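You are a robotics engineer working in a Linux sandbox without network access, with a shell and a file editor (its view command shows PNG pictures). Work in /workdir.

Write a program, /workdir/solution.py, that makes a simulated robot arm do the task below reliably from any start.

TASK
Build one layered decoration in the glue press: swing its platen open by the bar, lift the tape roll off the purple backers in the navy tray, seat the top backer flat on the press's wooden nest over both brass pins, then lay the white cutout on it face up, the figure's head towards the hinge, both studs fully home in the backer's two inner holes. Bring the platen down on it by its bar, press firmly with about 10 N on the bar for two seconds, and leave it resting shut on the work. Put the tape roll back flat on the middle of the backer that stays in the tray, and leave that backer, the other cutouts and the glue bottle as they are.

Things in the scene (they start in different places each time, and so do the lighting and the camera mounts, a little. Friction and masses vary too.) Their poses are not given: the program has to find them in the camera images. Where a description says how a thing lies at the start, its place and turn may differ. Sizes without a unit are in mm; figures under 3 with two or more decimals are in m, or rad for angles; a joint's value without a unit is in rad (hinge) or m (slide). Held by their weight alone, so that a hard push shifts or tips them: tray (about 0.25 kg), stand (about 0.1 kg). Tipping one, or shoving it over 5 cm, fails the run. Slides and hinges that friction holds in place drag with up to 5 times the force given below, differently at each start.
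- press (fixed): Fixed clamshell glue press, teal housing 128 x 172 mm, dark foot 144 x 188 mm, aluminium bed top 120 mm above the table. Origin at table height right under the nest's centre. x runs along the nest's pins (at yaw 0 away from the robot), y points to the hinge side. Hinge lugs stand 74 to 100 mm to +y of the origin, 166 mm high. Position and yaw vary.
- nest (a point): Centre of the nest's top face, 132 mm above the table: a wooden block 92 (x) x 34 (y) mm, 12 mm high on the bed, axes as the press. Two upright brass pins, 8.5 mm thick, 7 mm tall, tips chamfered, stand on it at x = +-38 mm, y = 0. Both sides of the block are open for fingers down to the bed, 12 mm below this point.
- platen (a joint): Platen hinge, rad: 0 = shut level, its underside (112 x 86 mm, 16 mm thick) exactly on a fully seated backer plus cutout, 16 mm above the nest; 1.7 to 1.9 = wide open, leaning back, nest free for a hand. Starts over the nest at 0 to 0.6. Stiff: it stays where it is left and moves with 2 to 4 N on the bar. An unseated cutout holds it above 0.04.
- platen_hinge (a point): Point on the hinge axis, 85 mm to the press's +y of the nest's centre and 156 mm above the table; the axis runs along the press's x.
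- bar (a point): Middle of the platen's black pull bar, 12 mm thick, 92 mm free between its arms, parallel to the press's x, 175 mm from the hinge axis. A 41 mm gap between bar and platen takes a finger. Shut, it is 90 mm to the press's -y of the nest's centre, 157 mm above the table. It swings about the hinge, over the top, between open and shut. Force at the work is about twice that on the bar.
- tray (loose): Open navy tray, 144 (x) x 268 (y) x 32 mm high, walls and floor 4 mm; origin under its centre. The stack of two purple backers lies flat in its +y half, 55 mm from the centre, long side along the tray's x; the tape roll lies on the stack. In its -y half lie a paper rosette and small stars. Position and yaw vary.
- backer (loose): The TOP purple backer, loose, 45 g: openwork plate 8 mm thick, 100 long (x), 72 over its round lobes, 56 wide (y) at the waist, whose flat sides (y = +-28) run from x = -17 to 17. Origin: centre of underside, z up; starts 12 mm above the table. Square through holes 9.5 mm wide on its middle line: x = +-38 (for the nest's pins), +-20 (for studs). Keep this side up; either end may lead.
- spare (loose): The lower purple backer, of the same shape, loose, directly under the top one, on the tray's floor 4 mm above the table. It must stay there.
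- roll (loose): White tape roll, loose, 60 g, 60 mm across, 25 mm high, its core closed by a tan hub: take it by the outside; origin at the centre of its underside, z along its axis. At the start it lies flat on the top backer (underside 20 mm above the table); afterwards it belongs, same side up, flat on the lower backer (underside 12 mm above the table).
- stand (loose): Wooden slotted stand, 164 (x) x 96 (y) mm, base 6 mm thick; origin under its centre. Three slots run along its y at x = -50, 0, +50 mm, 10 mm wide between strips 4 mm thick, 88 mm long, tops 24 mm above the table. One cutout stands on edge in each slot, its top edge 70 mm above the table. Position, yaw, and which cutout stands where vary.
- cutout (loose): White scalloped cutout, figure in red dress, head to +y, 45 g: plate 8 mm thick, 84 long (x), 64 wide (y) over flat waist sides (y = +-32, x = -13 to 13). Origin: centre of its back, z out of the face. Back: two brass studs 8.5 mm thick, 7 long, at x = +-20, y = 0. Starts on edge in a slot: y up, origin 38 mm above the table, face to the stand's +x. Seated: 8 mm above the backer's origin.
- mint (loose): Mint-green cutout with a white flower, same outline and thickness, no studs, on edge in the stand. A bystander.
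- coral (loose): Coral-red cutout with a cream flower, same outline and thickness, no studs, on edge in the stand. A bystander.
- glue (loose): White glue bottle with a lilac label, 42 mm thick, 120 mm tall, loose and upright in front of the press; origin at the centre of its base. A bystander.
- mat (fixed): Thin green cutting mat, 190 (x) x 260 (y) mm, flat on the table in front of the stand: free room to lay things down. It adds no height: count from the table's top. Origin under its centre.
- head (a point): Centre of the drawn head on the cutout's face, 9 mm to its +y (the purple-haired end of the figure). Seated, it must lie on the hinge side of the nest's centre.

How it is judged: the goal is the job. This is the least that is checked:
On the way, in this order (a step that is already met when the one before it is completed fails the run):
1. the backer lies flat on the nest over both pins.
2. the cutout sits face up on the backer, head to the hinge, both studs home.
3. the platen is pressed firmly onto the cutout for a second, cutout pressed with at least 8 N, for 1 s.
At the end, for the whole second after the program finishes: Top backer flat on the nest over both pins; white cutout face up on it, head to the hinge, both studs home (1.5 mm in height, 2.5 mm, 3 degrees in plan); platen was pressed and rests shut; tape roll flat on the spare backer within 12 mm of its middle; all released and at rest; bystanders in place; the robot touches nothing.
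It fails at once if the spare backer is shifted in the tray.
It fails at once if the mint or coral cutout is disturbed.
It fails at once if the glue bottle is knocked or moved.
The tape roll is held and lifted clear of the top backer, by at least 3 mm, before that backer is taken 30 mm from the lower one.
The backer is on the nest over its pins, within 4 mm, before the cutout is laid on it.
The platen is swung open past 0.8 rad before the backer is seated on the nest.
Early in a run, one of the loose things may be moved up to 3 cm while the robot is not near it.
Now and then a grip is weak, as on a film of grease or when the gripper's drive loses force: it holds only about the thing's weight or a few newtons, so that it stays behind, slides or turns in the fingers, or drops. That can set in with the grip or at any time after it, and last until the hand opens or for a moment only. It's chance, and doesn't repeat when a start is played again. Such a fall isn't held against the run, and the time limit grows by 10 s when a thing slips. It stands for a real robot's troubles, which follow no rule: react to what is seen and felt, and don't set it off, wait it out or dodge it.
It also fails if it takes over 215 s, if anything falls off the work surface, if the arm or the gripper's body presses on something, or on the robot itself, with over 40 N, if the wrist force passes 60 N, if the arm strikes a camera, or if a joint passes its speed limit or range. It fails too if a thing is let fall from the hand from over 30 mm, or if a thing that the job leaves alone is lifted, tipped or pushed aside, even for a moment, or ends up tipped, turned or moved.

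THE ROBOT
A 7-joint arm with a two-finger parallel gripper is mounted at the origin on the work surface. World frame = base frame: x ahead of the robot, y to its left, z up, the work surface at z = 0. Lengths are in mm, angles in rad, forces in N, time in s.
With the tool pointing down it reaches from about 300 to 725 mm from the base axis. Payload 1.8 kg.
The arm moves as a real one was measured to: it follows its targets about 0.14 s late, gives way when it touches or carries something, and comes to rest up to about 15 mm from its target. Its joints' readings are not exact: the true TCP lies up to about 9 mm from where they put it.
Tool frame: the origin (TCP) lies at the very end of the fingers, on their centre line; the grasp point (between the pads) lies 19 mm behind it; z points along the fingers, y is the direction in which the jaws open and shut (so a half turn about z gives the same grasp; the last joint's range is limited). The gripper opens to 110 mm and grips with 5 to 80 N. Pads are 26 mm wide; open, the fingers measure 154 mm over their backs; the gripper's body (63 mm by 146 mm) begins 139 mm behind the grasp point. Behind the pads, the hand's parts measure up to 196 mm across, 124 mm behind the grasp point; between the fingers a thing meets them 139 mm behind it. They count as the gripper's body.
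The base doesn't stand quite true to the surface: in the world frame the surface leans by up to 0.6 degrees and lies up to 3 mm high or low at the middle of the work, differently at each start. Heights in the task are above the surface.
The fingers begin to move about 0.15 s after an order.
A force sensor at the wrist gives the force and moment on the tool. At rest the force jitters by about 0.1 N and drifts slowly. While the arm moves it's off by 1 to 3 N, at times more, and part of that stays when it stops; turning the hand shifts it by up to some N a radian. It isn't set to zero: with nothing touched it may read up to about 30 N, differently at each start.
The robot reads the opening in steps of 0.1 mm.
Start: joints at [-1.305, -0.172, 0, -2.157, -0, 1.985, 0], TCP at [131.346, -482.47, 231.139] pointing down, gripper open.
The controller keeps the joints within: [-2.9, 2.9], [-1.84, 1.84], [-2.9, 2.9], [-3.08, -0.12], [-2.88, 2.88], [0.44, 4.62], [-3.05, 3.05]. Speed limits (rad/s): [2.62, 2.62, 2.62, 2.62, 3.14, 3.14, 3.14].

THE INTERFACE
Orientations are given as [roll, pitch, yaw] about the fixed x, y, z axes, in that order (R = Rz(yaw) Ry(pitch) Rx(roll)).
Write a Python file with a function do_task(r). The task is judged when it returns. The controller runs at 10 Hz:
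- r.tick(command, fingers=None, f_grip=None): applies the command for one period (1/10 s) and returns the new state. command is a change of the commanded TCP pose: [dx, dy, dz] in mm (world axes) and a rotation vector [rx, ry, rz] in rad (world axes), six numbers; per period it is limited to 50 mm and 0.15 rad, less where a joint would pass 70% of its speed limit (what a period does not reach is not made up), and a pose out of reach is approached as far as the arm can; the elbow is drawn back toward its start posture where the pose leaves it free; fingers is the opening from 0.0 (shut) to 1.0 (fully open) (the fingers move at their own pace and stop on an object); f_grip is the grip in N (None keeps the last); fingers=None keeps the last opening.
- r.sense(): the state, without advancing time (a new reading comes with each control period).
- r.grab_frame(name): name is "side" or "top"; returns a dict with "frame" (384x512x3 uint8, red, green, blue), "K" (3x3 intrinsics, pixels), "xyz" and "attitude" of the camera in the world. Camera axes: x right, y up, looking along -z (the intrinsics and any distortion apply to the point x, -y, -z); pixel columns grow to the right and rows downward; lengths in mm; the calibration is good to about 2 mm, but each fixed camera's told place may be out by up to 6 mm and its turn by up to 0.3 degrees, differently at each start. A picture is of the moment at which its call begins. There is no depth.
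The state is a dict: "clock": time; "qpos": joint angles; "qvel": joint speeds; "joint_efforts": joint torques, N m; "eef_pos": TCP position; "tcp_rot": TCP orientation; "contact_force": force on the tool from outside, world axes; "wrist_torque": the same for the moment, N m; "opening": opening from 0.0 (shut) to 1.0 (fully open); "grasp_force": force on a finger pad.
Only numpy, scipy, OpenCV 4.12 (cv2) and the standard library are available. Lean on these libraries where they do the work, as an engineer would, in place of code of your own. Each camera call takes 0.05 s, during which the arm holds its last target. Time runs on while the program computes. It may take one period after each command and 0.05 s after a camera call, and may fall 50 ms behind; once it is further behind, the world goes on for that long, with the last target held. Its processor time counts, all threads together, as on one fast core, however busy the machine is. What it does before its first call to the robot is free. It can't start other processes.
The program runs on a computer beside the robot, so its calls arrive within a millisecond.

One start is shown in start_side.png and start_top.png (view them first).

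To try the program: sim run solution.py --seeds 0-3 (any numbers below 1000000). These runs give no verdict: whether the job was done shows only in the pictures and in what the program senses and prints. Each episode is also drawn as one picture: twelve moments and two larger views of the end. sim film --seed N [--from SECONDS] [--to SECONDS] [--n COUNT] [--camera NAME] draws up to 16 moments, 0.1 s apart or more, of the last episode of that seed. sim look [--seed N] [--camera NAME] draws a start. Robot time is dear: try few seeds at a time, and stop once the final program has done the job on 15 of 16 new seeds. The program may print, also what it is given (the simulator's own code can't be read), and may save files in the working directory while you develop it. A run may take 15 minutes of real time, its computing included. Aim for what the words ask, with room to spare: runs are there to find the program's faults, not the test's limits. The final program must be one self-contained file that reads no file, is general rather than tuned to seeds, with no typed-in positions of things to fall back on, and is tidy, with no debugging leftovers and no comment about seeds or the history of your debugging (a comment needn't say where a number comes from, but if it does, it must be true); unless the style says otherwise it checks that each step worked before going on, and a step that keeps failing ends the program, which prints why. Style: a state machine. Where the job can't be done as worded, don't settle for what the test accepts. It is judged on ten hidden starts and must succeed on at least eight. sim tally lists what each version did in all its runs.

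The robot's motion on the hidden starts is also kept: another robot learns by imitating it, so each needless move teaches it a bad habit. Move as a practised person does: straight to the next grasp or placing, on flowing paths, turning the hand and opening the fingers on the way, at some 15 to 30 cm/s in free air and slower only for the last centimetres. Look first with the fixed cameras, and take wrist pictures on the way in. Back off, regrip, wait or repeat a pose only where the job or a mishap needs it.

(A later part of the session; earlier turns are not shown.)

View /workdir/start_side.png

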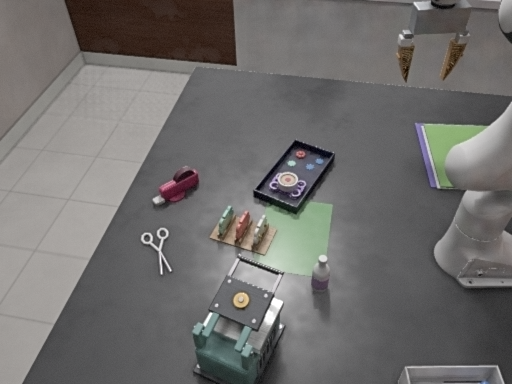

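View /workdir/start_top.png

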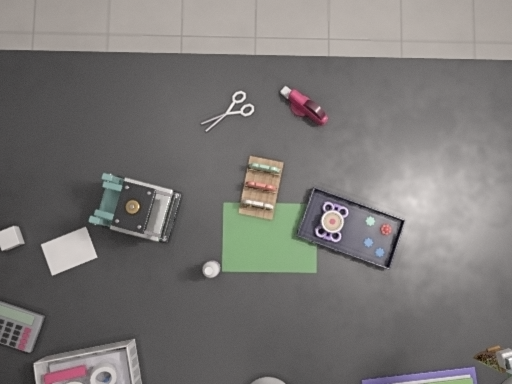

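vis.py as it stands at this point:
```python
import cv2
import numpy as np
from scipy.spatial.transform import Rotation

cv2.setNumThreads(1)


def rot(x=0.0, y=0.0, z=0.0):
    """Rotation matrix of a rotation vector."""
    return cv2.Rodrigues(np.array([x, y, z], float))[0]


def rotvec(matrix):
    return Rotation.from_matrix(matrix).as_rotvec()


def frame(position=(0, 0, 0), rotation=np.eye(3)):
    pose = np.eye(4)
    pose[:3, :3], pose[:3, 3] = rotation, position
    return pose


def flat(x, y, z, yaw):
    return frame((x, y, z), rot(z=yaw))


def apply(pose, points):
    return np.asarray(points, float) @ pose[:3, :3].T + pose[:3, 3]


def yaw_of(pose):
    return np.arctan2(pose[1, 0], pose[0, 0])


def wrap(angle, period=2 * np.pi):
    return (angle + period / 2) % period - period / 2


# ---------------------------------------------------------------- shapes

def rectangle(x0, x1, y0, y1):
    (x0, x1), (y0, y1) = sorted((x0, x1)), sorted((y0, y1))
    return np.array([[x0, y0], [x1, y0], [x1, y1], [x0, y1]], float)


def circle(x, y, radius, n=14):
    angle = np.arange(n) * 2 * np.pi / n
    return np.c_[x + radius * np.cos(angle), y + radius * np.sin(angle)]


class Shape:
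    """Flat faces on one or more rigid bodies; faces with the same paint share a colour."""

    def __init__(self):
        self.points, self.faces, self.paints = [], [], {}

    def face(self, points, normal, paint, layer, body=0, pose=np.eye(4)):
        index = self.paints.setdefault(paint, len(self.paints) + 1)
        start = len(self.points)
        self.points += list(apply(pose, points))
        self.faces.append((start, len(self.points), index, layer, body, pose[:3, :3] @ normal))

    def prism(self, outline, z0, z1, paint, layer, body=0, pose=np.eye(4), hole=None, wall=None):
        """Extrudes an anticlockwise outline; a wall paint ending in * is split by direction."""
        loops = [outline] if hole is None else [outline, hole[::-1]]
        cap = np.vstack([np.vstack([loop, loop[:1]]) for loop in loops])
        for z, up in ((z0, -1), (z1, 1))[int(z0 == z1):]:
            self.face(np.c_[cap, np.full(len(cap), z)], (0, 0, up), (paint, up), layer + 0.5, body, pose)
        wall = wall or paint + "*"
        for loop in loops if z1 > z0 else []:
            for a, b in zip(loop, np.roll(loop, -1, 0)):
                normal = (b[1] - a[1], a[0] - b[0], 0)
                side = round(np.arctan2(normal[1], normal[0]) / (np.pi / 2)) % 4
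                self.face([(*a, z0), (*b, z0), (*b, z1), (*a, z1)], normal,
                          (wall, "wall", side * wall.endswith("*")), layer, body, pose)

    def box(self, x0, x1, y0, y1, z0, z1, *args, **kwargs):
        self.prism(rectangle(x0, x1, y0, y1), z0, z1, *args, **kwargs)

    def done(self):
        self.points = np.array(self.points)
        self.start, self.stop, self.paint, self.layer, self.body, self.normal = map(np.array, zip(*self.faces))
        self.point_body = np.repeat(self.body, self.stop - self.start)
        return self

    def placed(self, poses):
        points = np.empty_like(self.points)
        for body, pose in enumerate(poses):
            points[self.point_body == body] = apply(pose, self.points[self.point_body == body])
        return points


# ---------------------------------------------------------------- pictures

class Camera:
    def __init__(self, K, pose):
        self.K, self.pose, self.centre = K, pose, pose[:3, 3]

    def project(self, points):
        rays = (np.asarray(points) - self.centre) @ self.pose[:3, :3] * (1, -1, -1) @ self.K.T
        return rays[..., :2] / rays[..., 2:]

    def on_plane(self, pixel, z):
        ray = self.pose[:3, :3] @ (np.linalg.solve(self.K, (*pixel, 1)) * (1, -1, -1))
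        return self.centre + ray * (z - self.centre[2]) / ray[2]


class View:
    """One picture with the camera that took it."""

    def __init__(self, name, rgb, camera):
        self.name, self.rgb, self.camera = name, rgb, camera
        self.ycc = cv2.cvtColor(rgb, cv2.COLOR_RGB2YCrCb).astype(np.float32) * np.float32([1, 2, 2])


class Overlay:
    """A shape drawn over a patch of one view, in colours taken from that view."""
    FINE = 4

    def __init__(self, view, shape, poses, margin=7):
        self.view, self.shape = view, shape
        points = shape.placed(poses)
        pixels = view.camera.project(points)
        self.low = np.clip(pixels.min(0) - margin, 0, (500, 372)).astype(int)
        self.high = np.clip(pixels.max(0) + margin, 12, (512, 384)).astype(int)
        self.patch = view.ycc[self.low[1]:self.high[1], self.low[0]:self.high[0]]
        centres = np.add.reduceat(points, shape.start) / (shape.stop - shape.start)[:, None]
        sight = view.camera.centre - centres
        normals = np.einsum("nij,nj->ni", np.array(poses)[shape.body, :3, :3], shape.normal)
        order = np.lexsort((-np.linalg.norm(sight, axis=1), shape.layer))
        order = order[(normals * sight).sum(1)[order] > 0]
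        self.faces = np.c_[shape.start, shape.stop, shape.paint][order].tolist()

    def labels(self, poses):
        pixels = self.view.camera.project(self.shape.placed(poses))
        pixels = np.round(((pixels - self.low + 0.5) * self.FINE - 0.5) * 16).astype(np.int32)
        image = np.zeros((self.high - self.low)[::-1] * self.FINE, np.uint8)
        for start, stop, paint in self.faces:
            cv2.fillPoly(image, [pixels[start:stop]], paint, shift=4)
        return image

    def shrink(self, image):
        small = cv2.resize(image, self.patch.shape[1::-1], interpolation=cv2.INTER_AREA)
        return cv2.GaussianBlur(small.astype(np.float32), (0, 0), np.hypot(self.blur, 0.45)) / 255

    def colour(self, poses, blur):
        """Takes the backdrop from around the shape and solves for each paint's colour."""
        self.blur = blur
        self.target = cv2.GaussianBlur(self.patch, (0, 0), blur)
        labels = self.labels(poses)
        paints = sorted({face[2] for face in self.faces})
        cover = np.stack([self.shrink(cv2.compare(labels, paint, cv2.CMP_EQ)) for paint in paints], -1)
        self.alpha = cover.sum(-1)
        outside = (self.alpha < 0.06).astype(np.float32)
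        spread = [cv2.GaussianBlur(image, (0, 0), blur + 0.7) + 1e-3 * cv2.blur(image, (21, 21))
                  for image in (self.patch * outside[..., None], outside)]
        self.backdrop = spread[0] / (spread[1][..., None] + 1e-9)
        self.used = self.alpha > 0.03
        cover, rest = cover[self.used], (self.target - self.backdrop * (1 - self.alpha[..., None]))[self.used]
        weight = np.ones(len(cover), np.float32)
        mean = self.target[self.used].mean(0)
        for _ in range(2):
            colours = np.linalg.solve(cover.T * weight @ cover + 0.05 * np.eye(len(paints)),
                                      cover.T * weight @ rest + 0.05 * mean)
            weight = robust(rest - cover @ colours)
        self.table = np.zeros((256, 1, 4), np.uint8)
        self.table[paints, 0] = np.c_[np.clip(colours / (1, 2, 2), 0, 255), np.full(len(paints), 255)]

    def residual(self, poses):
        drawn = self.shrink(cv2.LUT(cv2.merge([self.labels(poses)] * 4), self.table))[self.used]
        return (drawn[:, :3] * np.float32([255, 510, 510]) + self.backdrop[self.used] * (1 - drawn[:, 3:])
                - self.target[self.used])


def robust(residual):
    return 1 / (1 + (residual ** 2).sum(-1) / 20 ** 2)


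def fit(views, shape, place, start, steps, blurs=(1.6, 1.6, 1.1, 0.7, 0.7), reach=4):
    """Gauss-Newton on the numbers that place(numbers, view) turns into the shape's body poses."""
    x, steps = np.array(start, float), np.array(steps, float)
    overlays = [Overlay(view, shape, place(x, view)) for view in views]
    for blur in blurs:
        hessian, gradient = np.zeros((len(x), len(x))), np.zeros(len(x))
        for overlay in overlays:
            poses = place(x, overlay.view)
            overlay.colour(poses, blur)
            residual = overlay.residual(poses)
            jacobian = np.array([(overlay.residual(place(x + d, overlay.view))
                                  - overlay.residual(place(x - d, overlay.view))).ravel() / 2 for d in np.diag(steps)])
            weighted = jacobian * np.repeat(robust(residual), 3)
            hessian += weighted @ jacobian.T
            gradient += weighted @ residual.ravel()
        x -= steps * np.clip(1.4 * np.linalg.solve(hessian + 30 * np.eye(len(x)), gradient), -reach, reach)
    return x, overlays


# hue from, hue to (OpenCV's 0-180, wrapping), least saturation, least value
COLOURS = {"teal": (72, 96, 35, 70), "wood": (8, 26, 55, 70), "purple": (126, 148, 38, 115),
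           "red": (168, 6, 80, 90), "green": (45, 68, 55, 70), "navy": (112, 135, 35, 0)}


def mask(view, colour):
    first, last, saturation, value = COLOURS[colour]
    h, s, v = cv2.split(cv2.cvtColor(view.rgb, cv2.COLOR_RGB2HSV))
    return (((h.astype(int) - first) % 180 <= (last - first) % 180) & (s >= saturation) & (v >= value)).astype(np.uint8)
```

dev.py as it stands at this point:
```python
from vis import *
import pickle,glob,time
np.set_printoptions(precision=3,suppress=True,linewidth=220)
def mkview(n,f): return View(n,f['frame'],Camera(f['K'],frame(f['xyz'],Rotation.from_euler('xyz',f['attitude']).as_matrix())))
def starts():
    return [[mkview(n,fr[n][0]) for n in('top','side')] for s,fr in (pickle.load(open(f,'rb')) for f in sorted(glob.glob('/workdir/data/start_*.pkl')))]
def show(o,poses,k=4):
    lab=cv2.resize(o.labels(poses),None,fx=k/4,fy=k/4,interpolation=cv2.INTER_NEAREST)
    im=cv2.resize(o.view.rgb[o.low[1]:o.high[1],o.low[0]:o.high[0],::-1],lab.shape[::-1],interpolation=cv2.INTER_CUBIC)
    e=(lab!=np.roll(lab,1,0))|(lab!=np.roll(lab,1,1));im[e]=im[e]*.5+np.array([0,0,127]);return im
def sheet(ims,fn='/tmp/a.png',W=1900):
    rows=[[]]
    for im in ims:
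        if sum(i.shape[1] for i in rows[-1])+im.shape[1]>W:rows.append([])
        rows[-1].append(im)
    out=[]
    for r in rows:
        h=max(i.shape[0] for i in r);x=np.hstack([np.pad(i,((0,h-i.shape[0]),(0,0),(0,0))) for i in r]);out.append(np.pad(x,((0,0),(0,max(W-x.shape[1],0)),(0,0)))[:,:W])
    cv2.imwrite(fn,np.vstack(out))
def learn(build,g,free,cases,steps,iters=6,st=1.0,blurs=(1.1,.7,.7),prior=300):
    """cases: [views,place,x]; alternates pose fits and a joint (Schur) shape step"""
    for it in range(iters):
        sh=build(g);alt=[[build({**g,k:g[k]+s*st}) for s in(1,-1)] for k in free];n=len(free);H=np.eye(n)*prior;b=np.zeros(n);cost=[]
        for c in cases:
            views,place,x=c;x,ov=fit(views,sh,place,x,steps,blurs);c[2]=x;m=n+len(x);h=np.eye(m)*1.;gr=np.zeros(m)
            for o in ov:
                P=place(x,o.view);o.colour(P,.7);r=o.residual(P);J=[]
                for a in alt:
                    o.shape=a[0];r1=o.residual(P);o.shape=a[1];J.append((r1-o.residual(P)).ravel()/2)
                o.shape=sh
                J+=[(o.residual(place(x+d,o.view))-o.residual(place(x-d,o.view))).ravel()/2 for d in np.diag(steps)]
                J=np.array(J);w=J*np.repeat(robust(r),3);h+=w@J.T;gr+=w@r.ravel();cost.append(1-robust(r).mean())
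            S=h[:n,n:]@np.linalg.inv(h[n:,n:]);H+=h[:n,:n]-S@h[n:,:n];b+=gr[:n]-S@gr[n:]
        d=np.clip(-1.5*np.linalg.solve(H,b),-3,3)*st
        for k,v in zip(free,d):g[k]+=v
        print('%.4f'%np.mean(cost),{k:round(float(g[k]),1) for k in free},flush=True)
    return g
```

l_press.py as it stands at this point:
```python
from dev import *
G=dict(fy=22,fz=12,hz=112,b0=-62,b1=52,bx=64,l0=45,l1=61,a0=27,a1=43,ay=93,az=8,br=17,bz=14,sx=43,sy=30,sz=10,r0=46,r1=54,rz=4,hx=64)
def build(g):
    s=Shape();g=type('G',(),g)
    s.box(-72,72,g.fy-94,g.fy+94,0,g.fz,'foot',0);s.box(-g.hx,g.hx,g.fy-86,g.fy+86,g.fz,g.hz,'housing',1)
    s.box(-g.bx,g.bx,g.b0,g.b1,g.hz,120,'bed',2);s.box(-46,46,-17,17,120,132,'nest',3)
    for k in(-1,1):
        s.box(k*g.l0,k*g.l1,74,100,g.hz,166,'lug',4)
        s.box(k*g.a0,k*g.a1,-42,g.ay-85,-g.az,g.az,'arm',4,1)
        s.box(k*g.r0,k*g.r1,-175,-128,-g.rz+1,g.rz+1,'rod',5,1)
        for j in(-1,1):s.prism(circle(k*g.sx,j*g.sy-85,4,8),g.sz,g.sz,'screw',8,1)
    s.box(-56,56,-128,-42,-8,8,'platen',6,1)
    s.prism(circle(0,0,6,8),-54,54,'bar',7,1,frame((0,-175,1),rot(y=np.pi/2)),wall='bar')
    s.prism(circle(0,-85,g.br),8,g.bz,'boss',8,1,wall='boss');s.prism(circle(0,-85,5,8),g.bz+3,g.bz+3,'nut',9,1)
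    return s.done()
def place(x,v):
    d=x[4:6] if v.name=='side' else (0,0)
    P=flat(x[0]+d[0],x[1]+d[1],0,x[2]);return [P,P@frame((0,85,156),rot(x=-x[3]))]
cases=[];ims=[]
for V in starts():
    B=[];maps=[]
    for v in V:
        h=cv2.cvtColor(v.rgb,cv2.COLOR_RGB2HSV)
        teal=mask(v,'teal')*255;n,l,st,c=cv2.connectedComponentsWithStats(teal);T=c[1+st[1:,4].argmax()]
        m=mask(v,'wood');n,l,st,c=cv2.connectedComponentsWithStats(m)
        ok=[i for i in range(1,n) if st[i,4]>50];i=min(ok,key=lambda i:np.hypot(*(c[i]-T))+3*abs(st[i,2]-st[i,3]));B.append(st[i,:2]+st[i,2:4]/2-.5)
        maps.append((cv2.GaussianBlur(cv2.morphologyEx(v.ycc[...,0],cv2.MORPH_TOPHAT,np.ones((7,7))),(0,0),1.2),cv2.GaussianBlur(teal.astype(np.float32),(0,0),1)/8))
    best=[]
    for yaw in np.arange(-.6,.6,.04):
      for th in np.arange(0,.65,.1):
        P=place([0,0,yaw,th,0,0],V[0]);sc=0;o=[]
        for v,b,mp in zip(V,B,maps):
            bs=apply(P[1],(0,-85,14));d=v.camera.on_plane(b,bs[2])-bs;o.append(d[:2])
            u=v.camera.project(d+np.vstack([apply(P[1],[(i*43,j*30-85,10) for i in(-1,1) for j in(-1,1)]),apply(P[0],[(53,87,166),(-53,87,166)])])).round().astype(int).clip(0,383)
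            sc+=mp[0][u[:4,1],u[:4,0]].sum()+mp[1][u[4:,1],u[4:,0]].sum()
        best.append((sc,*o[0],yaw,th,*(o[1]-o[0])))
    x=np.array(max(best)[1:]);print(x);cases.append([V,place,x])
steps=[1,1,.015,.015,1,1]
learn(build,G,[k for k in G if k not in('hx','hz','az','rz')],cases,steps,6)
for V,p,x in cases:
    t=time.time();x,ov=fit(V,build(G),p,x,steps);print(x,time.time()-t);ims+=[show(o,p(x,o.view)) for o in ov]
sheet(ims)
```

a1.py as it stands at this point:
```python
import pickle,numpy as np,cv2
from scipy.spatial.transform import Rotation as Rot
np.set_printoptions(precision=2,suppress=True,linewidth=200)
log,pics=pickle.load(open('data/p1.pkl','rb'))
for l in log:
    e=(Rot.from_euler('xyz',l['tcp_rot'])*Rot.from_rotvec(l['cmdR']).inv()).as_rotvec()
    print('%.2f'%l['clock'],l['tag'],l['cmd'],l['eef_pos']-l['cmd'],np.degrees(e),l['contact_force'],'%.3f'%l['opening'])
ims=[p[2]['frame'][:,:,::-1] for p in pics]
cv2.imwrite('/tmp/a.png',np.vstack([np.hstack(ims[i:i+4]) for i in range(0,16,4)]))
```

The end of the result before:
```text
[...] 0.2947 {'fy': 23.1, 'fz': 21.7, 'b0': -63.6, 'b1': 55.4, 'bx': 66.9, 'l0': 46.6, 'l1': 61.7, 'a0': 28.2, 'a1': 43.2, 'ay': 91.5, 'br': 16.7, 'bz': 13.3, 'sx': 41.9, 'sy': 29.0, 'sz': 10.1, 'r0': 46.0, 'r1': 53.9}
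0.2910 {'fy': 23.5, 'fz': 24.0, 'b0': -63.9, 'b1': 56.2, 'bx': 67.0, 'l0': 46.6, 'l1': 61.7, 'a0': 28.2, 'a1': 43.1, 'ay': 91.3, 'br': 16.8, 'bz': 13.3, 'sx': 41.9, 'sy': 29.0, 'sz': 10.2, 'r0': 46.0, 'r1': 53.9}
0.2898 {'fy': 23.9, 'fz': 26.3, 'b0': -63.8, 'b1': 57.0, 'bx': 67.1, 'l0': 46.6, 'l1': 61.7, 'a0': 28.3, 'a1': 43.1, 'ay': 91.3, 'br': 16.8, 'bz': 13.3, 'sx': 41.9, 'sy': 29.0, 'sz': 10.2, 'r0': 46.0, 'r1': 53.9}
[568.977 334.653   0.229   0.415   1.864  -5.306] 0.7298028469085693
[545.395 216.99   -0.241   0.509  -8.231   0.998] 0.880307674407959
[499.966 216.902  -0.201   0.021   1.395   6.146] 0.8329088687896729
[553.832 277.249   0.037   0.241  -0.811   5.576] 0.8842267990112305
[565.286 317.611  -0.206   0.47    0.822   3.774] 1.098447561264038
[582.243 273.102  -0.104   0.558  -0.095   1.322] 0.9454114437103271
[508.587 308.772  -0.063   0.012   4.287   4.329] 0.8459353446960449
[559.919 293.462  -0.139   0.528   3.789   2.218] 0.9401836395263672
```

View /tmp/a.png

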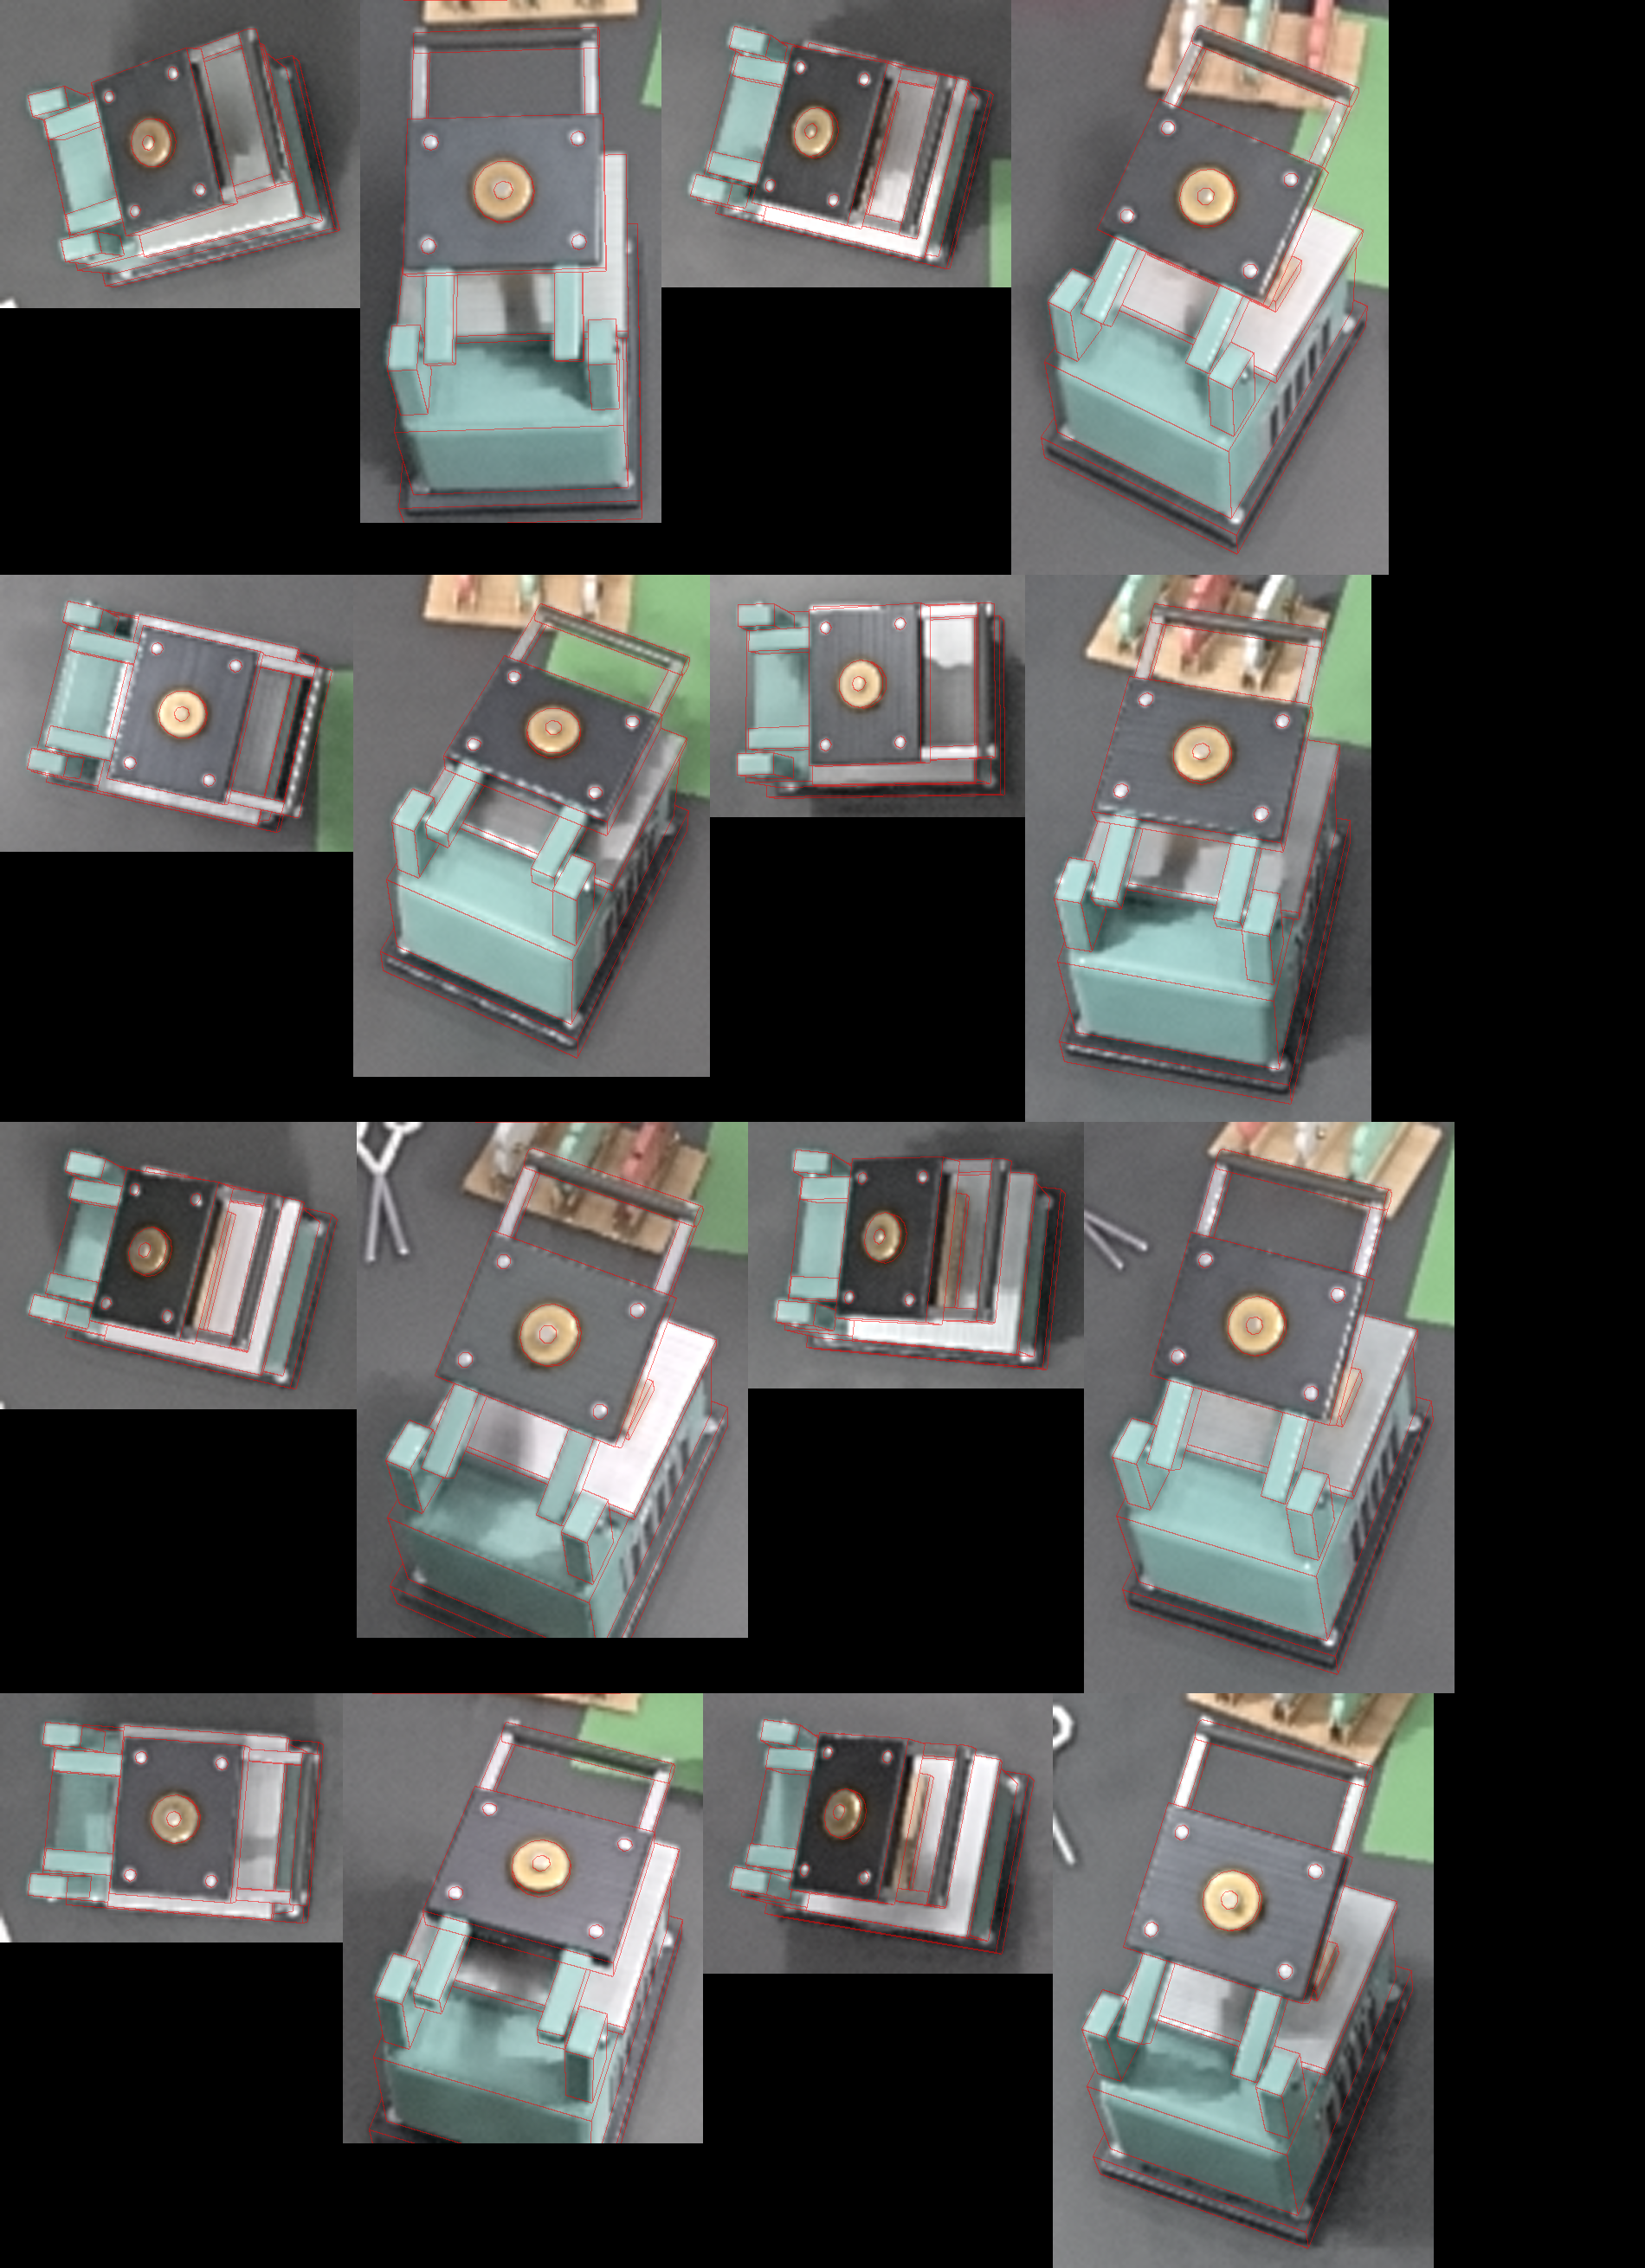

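```bash
cd /workdir; python3 - <<'E'
s=open('vis.py').read()
a=s.index('class Overlay');b=s.index('# hue from')
new='''class Overlay:
    """A shape drawn over a patch of one view, in colours taken from that view."""
    FINE = 4

    def __init__(self, view, shape, poses, margin=7):
        self.view, self.shape = view, shape
        points = shape.placed(poses)
        self.shown = ~np.repeat(shape.blind[shape.paint], shape.stop - shape.start)
        pixels = view.camera.project(points[self.shown])
        self.low = np.clip(pixels.min(0) - margin, 0, (500, 372)).astype(int)
        self.high = np.clip(pixels.max(0) + margin, self.low + 12, (512, 384)).astype(int)
        self.patch = view.ycc[self.low[1]:self.high[1], self.low[0]:self.high[0]]
        centres = np.add.reduceat(points, shape.start) / (shape.stop - shape.start)[:, None]
        sight = view.camera.centre - centres
        normals = np.einsum("nij,nj->ni", np.array(poses)[shape.body, :3, :3], shape.normal)
        order = np.lexsort((-np.linalg.norm(sight, axis=1), shape.layer))
        order = order[(normals * sight).sum(1)[order] > 0]
        self.paints, index = np.unique(shape.paint[order], return_inverse=True)
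        self.faces = np.c_[shape.start[order], shape.stop[order], index + 1].tolist()
        rows, columns = self.patch.shape[:2]
        cells = np.arange(rows * columns).reshape(rows, columns) * (len(self.paints) + 1)
        self.cells = cells.repeat(self.FINE, 0).repeat(self.FINE, 1)

    def pixels(self, poses):
        return self.view.camera.project(self.shape.placed(poses)) - self.low

    def labels(self, poses):
        corners = np.round(((self.pixels(poses) + 0.5) * self.FINE - 0.5) * 16).astype(np.int32)
        image = np.zeros(self.cells.shape, np.uint8)
        for start, stop, label in self.faces:
            cv2.fillPoly(image, [corners[start:stop]], label, shift=4)
        return image

    def coverage(self, poses, blur):
        """Each paint's share of each pixel."""
        size = (*self.patch.shape[:2], len(self.paints) + 1)
        counts = np.bincount((self.cells + self.labels(poses)).ravel(), minlength=np.prod(size)).reshape(size)
        return cv2.GaussianBlur(counts.astype(np.float32), (0, 0), np.hypot(blur, 0.45))[..., 1:] / self.FINE ** 2

    def draw(self, poses, blur):
        """Takes the backdrop from around the shape and solves for each paint's colour."""
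        target = cv2.GaussianBlur(self.patch, (0, 0), blur)
        self.cover = self.coverage(poses, blur)
        self.alpha = self.cover.sum(-1)
        outside = (self.alpha < 0.06).astype(np.float32)
        spread = [cv2.GaussianBlur(image, (0, 0), blur + 0.7) + 1e-3 * cv2.blur(image, (21, 21))
                  for image in (self.patch * outside[..., None], outside)]
        self.used = (self.alpha > 0.03) & (self.cover @ self.shape.blind[self.paints] < 0.1)
        self.backdrop = (spread[0] / (spread[1][..., None] + 1e-9))[self.used]
        cover = self.cover[self.used]
        self.rest = target[self.used] - self.backdrop * (1 - self.alpha[self.used, None])
        self.weight = np.ones(len(cover), np.float32)
        for _ in range(2):
            weighted = cover.T * self.weight
            self.colours = np.linalg.solve(weighted @ cover + 0.05 * np.eye(len(self.paints), dtype=np.float32),
                                           weighted @ self.rest + 0.05 * target.mean((0, 1)))
            self.residual = cover @ self.colours - self.rest
            self.weight = 1 / (1 + (self.residual ** 2).sum(-1) / 20 ** 2)

    def jacobian(self, poses, nudged):
        """How the drawing changes with each nudge, taking each body's motion in the image as affine."""
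        shape, pixels = self.shape, self.pixels(poses)
        shifts = np.array([self.pixels(other) - pixels for other in nudged])
        places = np.c_[np.argwhere(self.used)[:, ::-1], np.ones(self.used.sum())]
        flow = np.zeros((len(nudged), len(places), 2))
        for body in range(len(poses)):
            own = (shape.point_body == body) & self.shown
            if own.any():
                here = self.cover[self.used] @ (shape.paint_body[self.paints] == body) > (0.03 if body else -1)
                flow[:, here] = places[here] @ (np.linalg.pinv(np.c_[pixels[own], np.ones(own.sum())]) @ shifts[:, own])
        drawn = np.dstack([self.cover @ self.colours, self.alpha]).astype(np.float32)
        change = 0
        for axis in (0, 1):
            slope = cv2.Sobel(drawn, -1, 1 - axis, axis, ksize=1)[self.used] / 2
            change = change - (slope[:, :3] - self.backdrop * slope[:, 3:]) * flow[..., axis:axis + 1]
        return change.reshape(len(nudged), -1)


def fit(views, shape, place, start, steps, blurs=(1.7, 1.7, 1.2, 1.2, 0.7, 0.7, 0.7), stiffness=30):
    """Gauss-Newton on the numbers that place(numbers, view) turns into the shape's body poses."""
    x, steps = np.array(start, float), np.array(steps, float)
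    overlays = [Overlay(view, shape, place(x, view)) for view in views]
    for blur in blurs:
        hessian, gradient = stiffness * np.eye(len(x)), np.zeros(len(x))
        for overlay in overlays:
            poses = place(x, overlay.view)
            overlay.draw(poses, blur)
            jacobian = overlay.jacobian(poses, [place(x + step, overlay.view) for step in np.diag(steps)])
            weighted = jacobian * np.repeat(overlay.weight, 3)
            hessian += weighted @ jacobian.T
            gradient += weighted @ overlay.residual.ravel()
        x -= steps * np.clip(1.3 * np.linalg.solve(hessian, gradient), -4, 4)
    return x, overlays


'''
s=s[:a]+new+s[b:]
s=s.replace("index = self.paints.setdefault(paint, len(self.paints) + 1)","index = self.paints.setdefault((*paint, body), len(self.paints))")
s=s.replace("        return self\n","""        self.paint_body = np.array([paint[-1] for paint in self.paints])
        self.blind = np.array([paint[0] == "blind" for paint in self.paints])
        return self
""")
open('vis.py','w').write(s)
s=open('dev.py').read()
a=s.index("                P=place(x,o.view);o.colour");b=s.index("            S=h[:n")
s=s[:a]+'''                P=place(x,o.view);o.draw(P,.7);r=o.residual;J=[]
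                def rr(P):
                    c=o.coverage(P,.7)[o.used];return (c@o.colours-c.sum(-1)[:,None]*o.backdrop).ravel()/2
                for a in alt:
                    o.shape=a[0];r1=rr(P);o.shape=a[1];J.append(r1-rr(P))
                o.shape=sh
                J+=[rr(place(x+d,o.view))-rr(place(x-d,o.view)) for d in np.diag(steps)]
                J=np.array(J);w=J*np.repeat(o.weight,3);h+=w@J.T;gr+=w@r.ravel();cost.append(1-o.weight.mean())
'''+s[b:]
s=s.replace("for k in free},flush=True)","for k in free} if it==iters-1 else '',flush=True)")
open('dev.py','w').write(s)
s=open('l_press.py').read()
s=s.replace("s.box(-72,72,g.fy-94,g.fy+94,0,g.fz,'foot',0);s.box(-g.hx,g.hx,g.fy-86,g.fy+86,g.fz,g.hz,'housing',1)","s.box(-g.hx,g.hx,g.fy-86,g.fy+86,60,g.hz,'blind',0);s.box(-g.hx,g.hx,40,g.fy+86,g.hz,g.hz,'housing',1)")
s=s.replace("'hx','hz','az','rz'","'hz','fz','az','rz'").replace("b1=52,bx=64","b1=56,bx=66").replace("sheet(ims)","sheet(ims[:8])")
s=s.replace("print(x,time.time()-t);","print(x,time.time()-t,[fit([v],build(G),lambda y,v:p([*y,*x[3:]],v),x[:3],steps[:3])[0][2].round(4) for v in V]);")
open('l_press.py','w').write(s)
E
OMP_NUM_THREADS=1 python3 l_press.py | tail -14
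cat > l_hand.py <<'E'
from dev import *
G=dict(t0=3,t1=33,z1=72,t2=38,z2=100,w=13,b0=12,b1=43,bw=16,bz=124,i=0,fz=135)
def build(g):
    s=Shape();g=type('G',(),g)
    side=frame(rotation=np.array([[0,0,1],[1,0,0],[0,1,0.]]))
    for body in(0,1):
        s.prism(np.array([(g.i,0),(g.i,-g.fz),(g.b0,-g.fz),(g.b0,-g.z2),(g.t2,-g.z2),(g.t1,-g.z1),(g.t0,0)]),-g.w,g.w,'finger',body*2,body,side)
        s.box(-g.bw,g.bw,g.b0,g.b1,-g.bz,-g.z2,'clamp',body*2+1,body)
        s.box(-12,12,g.b0,g.b1-5,-158,-g.bz,'blind',body*2+1.6,body)
    s.box(-33,33,-75,75,-230,-156,'blind',5,2)
    return s.done()
def mk(s):
    T=frame(s['eef_pos'],Rotation.from_euler('xyz',s['tcp_rot']).as_matrix());w=s['opening']*55
    def place(x,v):
        H=T.copy();H[:3,3]+=v.camera.pose[:3,:2]@x[:2]
        F=[H@flat(0,0,0,a)@frame((0,w,0)) for a in(0,np.pi)]
        return sorted(F,key=lambda f:-np.linalg.norm(f[:3,3]-v.camera.centre))+[H]
    return place
if __name__=='__main__':
  log,pics=pickle.load(open('data/p1.pkl','rb'))
  cases=[[[mkview(n,f)],mk(s),np.array([5.,-5])] for n,s,f in pics if n=='side']
  learn(build,G,[k for k in G if k not in('fz','i')],cases[:6],[1,1],10)
  ims=[]
  for V,p,x in cases:
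    t=time.time();x,ov=fit(V,build(G),p,[0,0],[1,1]);print(x,time.time()-t);ims+=[show(o,p(x,o.view),8) for o in ov]
  sheet(ims,'/tmp/b.png')
E
OMP_NUM_THREADS=1 python3 l_hand.py
```

View /tmp/b.png

```text
0.2992 
0.2893 
0.2860 
0.2844 
0.2841 
0.2830 {'fy': 18.1, 'b0': -64.1, 'b1': 59.2, 'bx': 67.2, 'l0': 46.7, 'l1': 61.3, 'a0': 28.3, 'a1': 42.9, 'ay': 91.8, 'br': 16.8, 'bz': 13.3, 'sx': 41.9, 'sy': 29.0, 'sz': 10.2, 'r0': 46.2, 'r1': 53.7, 'hx': 61.1}
[569.095 335.137   0.235   0.409   2.243  -6.938] 0.19315648078918457 [np.float64(0.2296), np.float64(0.2375)]
[545.572 217.945  -0.242   0.496  -8.159  -0.207] 0.1855788230895996 [np.float64(-0.2495), np.float64(-0.2377)]
[500.324 217.231  -0.202   0.016   1.141   5.685] 0.1977691650390625 [np.float64(-0.2055), np.float64(-0.1994)]
[553.799 277.308   0.037   0.246  -0.879   6.084] 0.2663092613220215 [np.float64(0.0441), np.float64(0.0328)]
[564.934 317.142  -0.207   0.476   0.962   4.374] 0.3543586730957031 [np.float64(-0.2081), np.float64(-0.2063)]
[582.131 273.054  -0.109   0.562  -0.177   1.01 ] 0.34050869941711426 [np.float64(-0.1102), np.float64(-0.1085)]
[508.707 309.116  -0.061   0.006   4.303   3.552] 0.31091761589050293 [np.float64(-0.0541), np.float64(-0.0649)]
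[559.776 293.667  -0.139   0.528   3.867   1.442] 0.2048940658569336 [np.float64(-0.1371), np.float64(-0.1394)]
0.2910 
0.2815 
0.2772 
0.2764 
0.2755 
0.2758 
0.2767 
0.2781 
0.2781 
0.2786 {'t0': 8.7, 't1': 38.8, 'z1': 72.2, 't2': 38.3, 'z2': 109.7, 'w': 12.7, 'b0': 11.9, 'b1': 42.8, 'bw': 14.9, 'bz': 116.9}
[ 3.437 -1.646] 0.12031841278076172
[ 5.398 -0.728] 0.08581089973449707
[ 6.142 -0.294] 0.07971906661987305
[ 6.213 -0.361] 0.1280972957611084
[6.517 1.444] 0.08655738830566406
[6.595 0.797] 0.08362960815429688
[2.796 0.021] 0.13820219039916992
[ 0.163 -0.888] 0.15738606452941895
```

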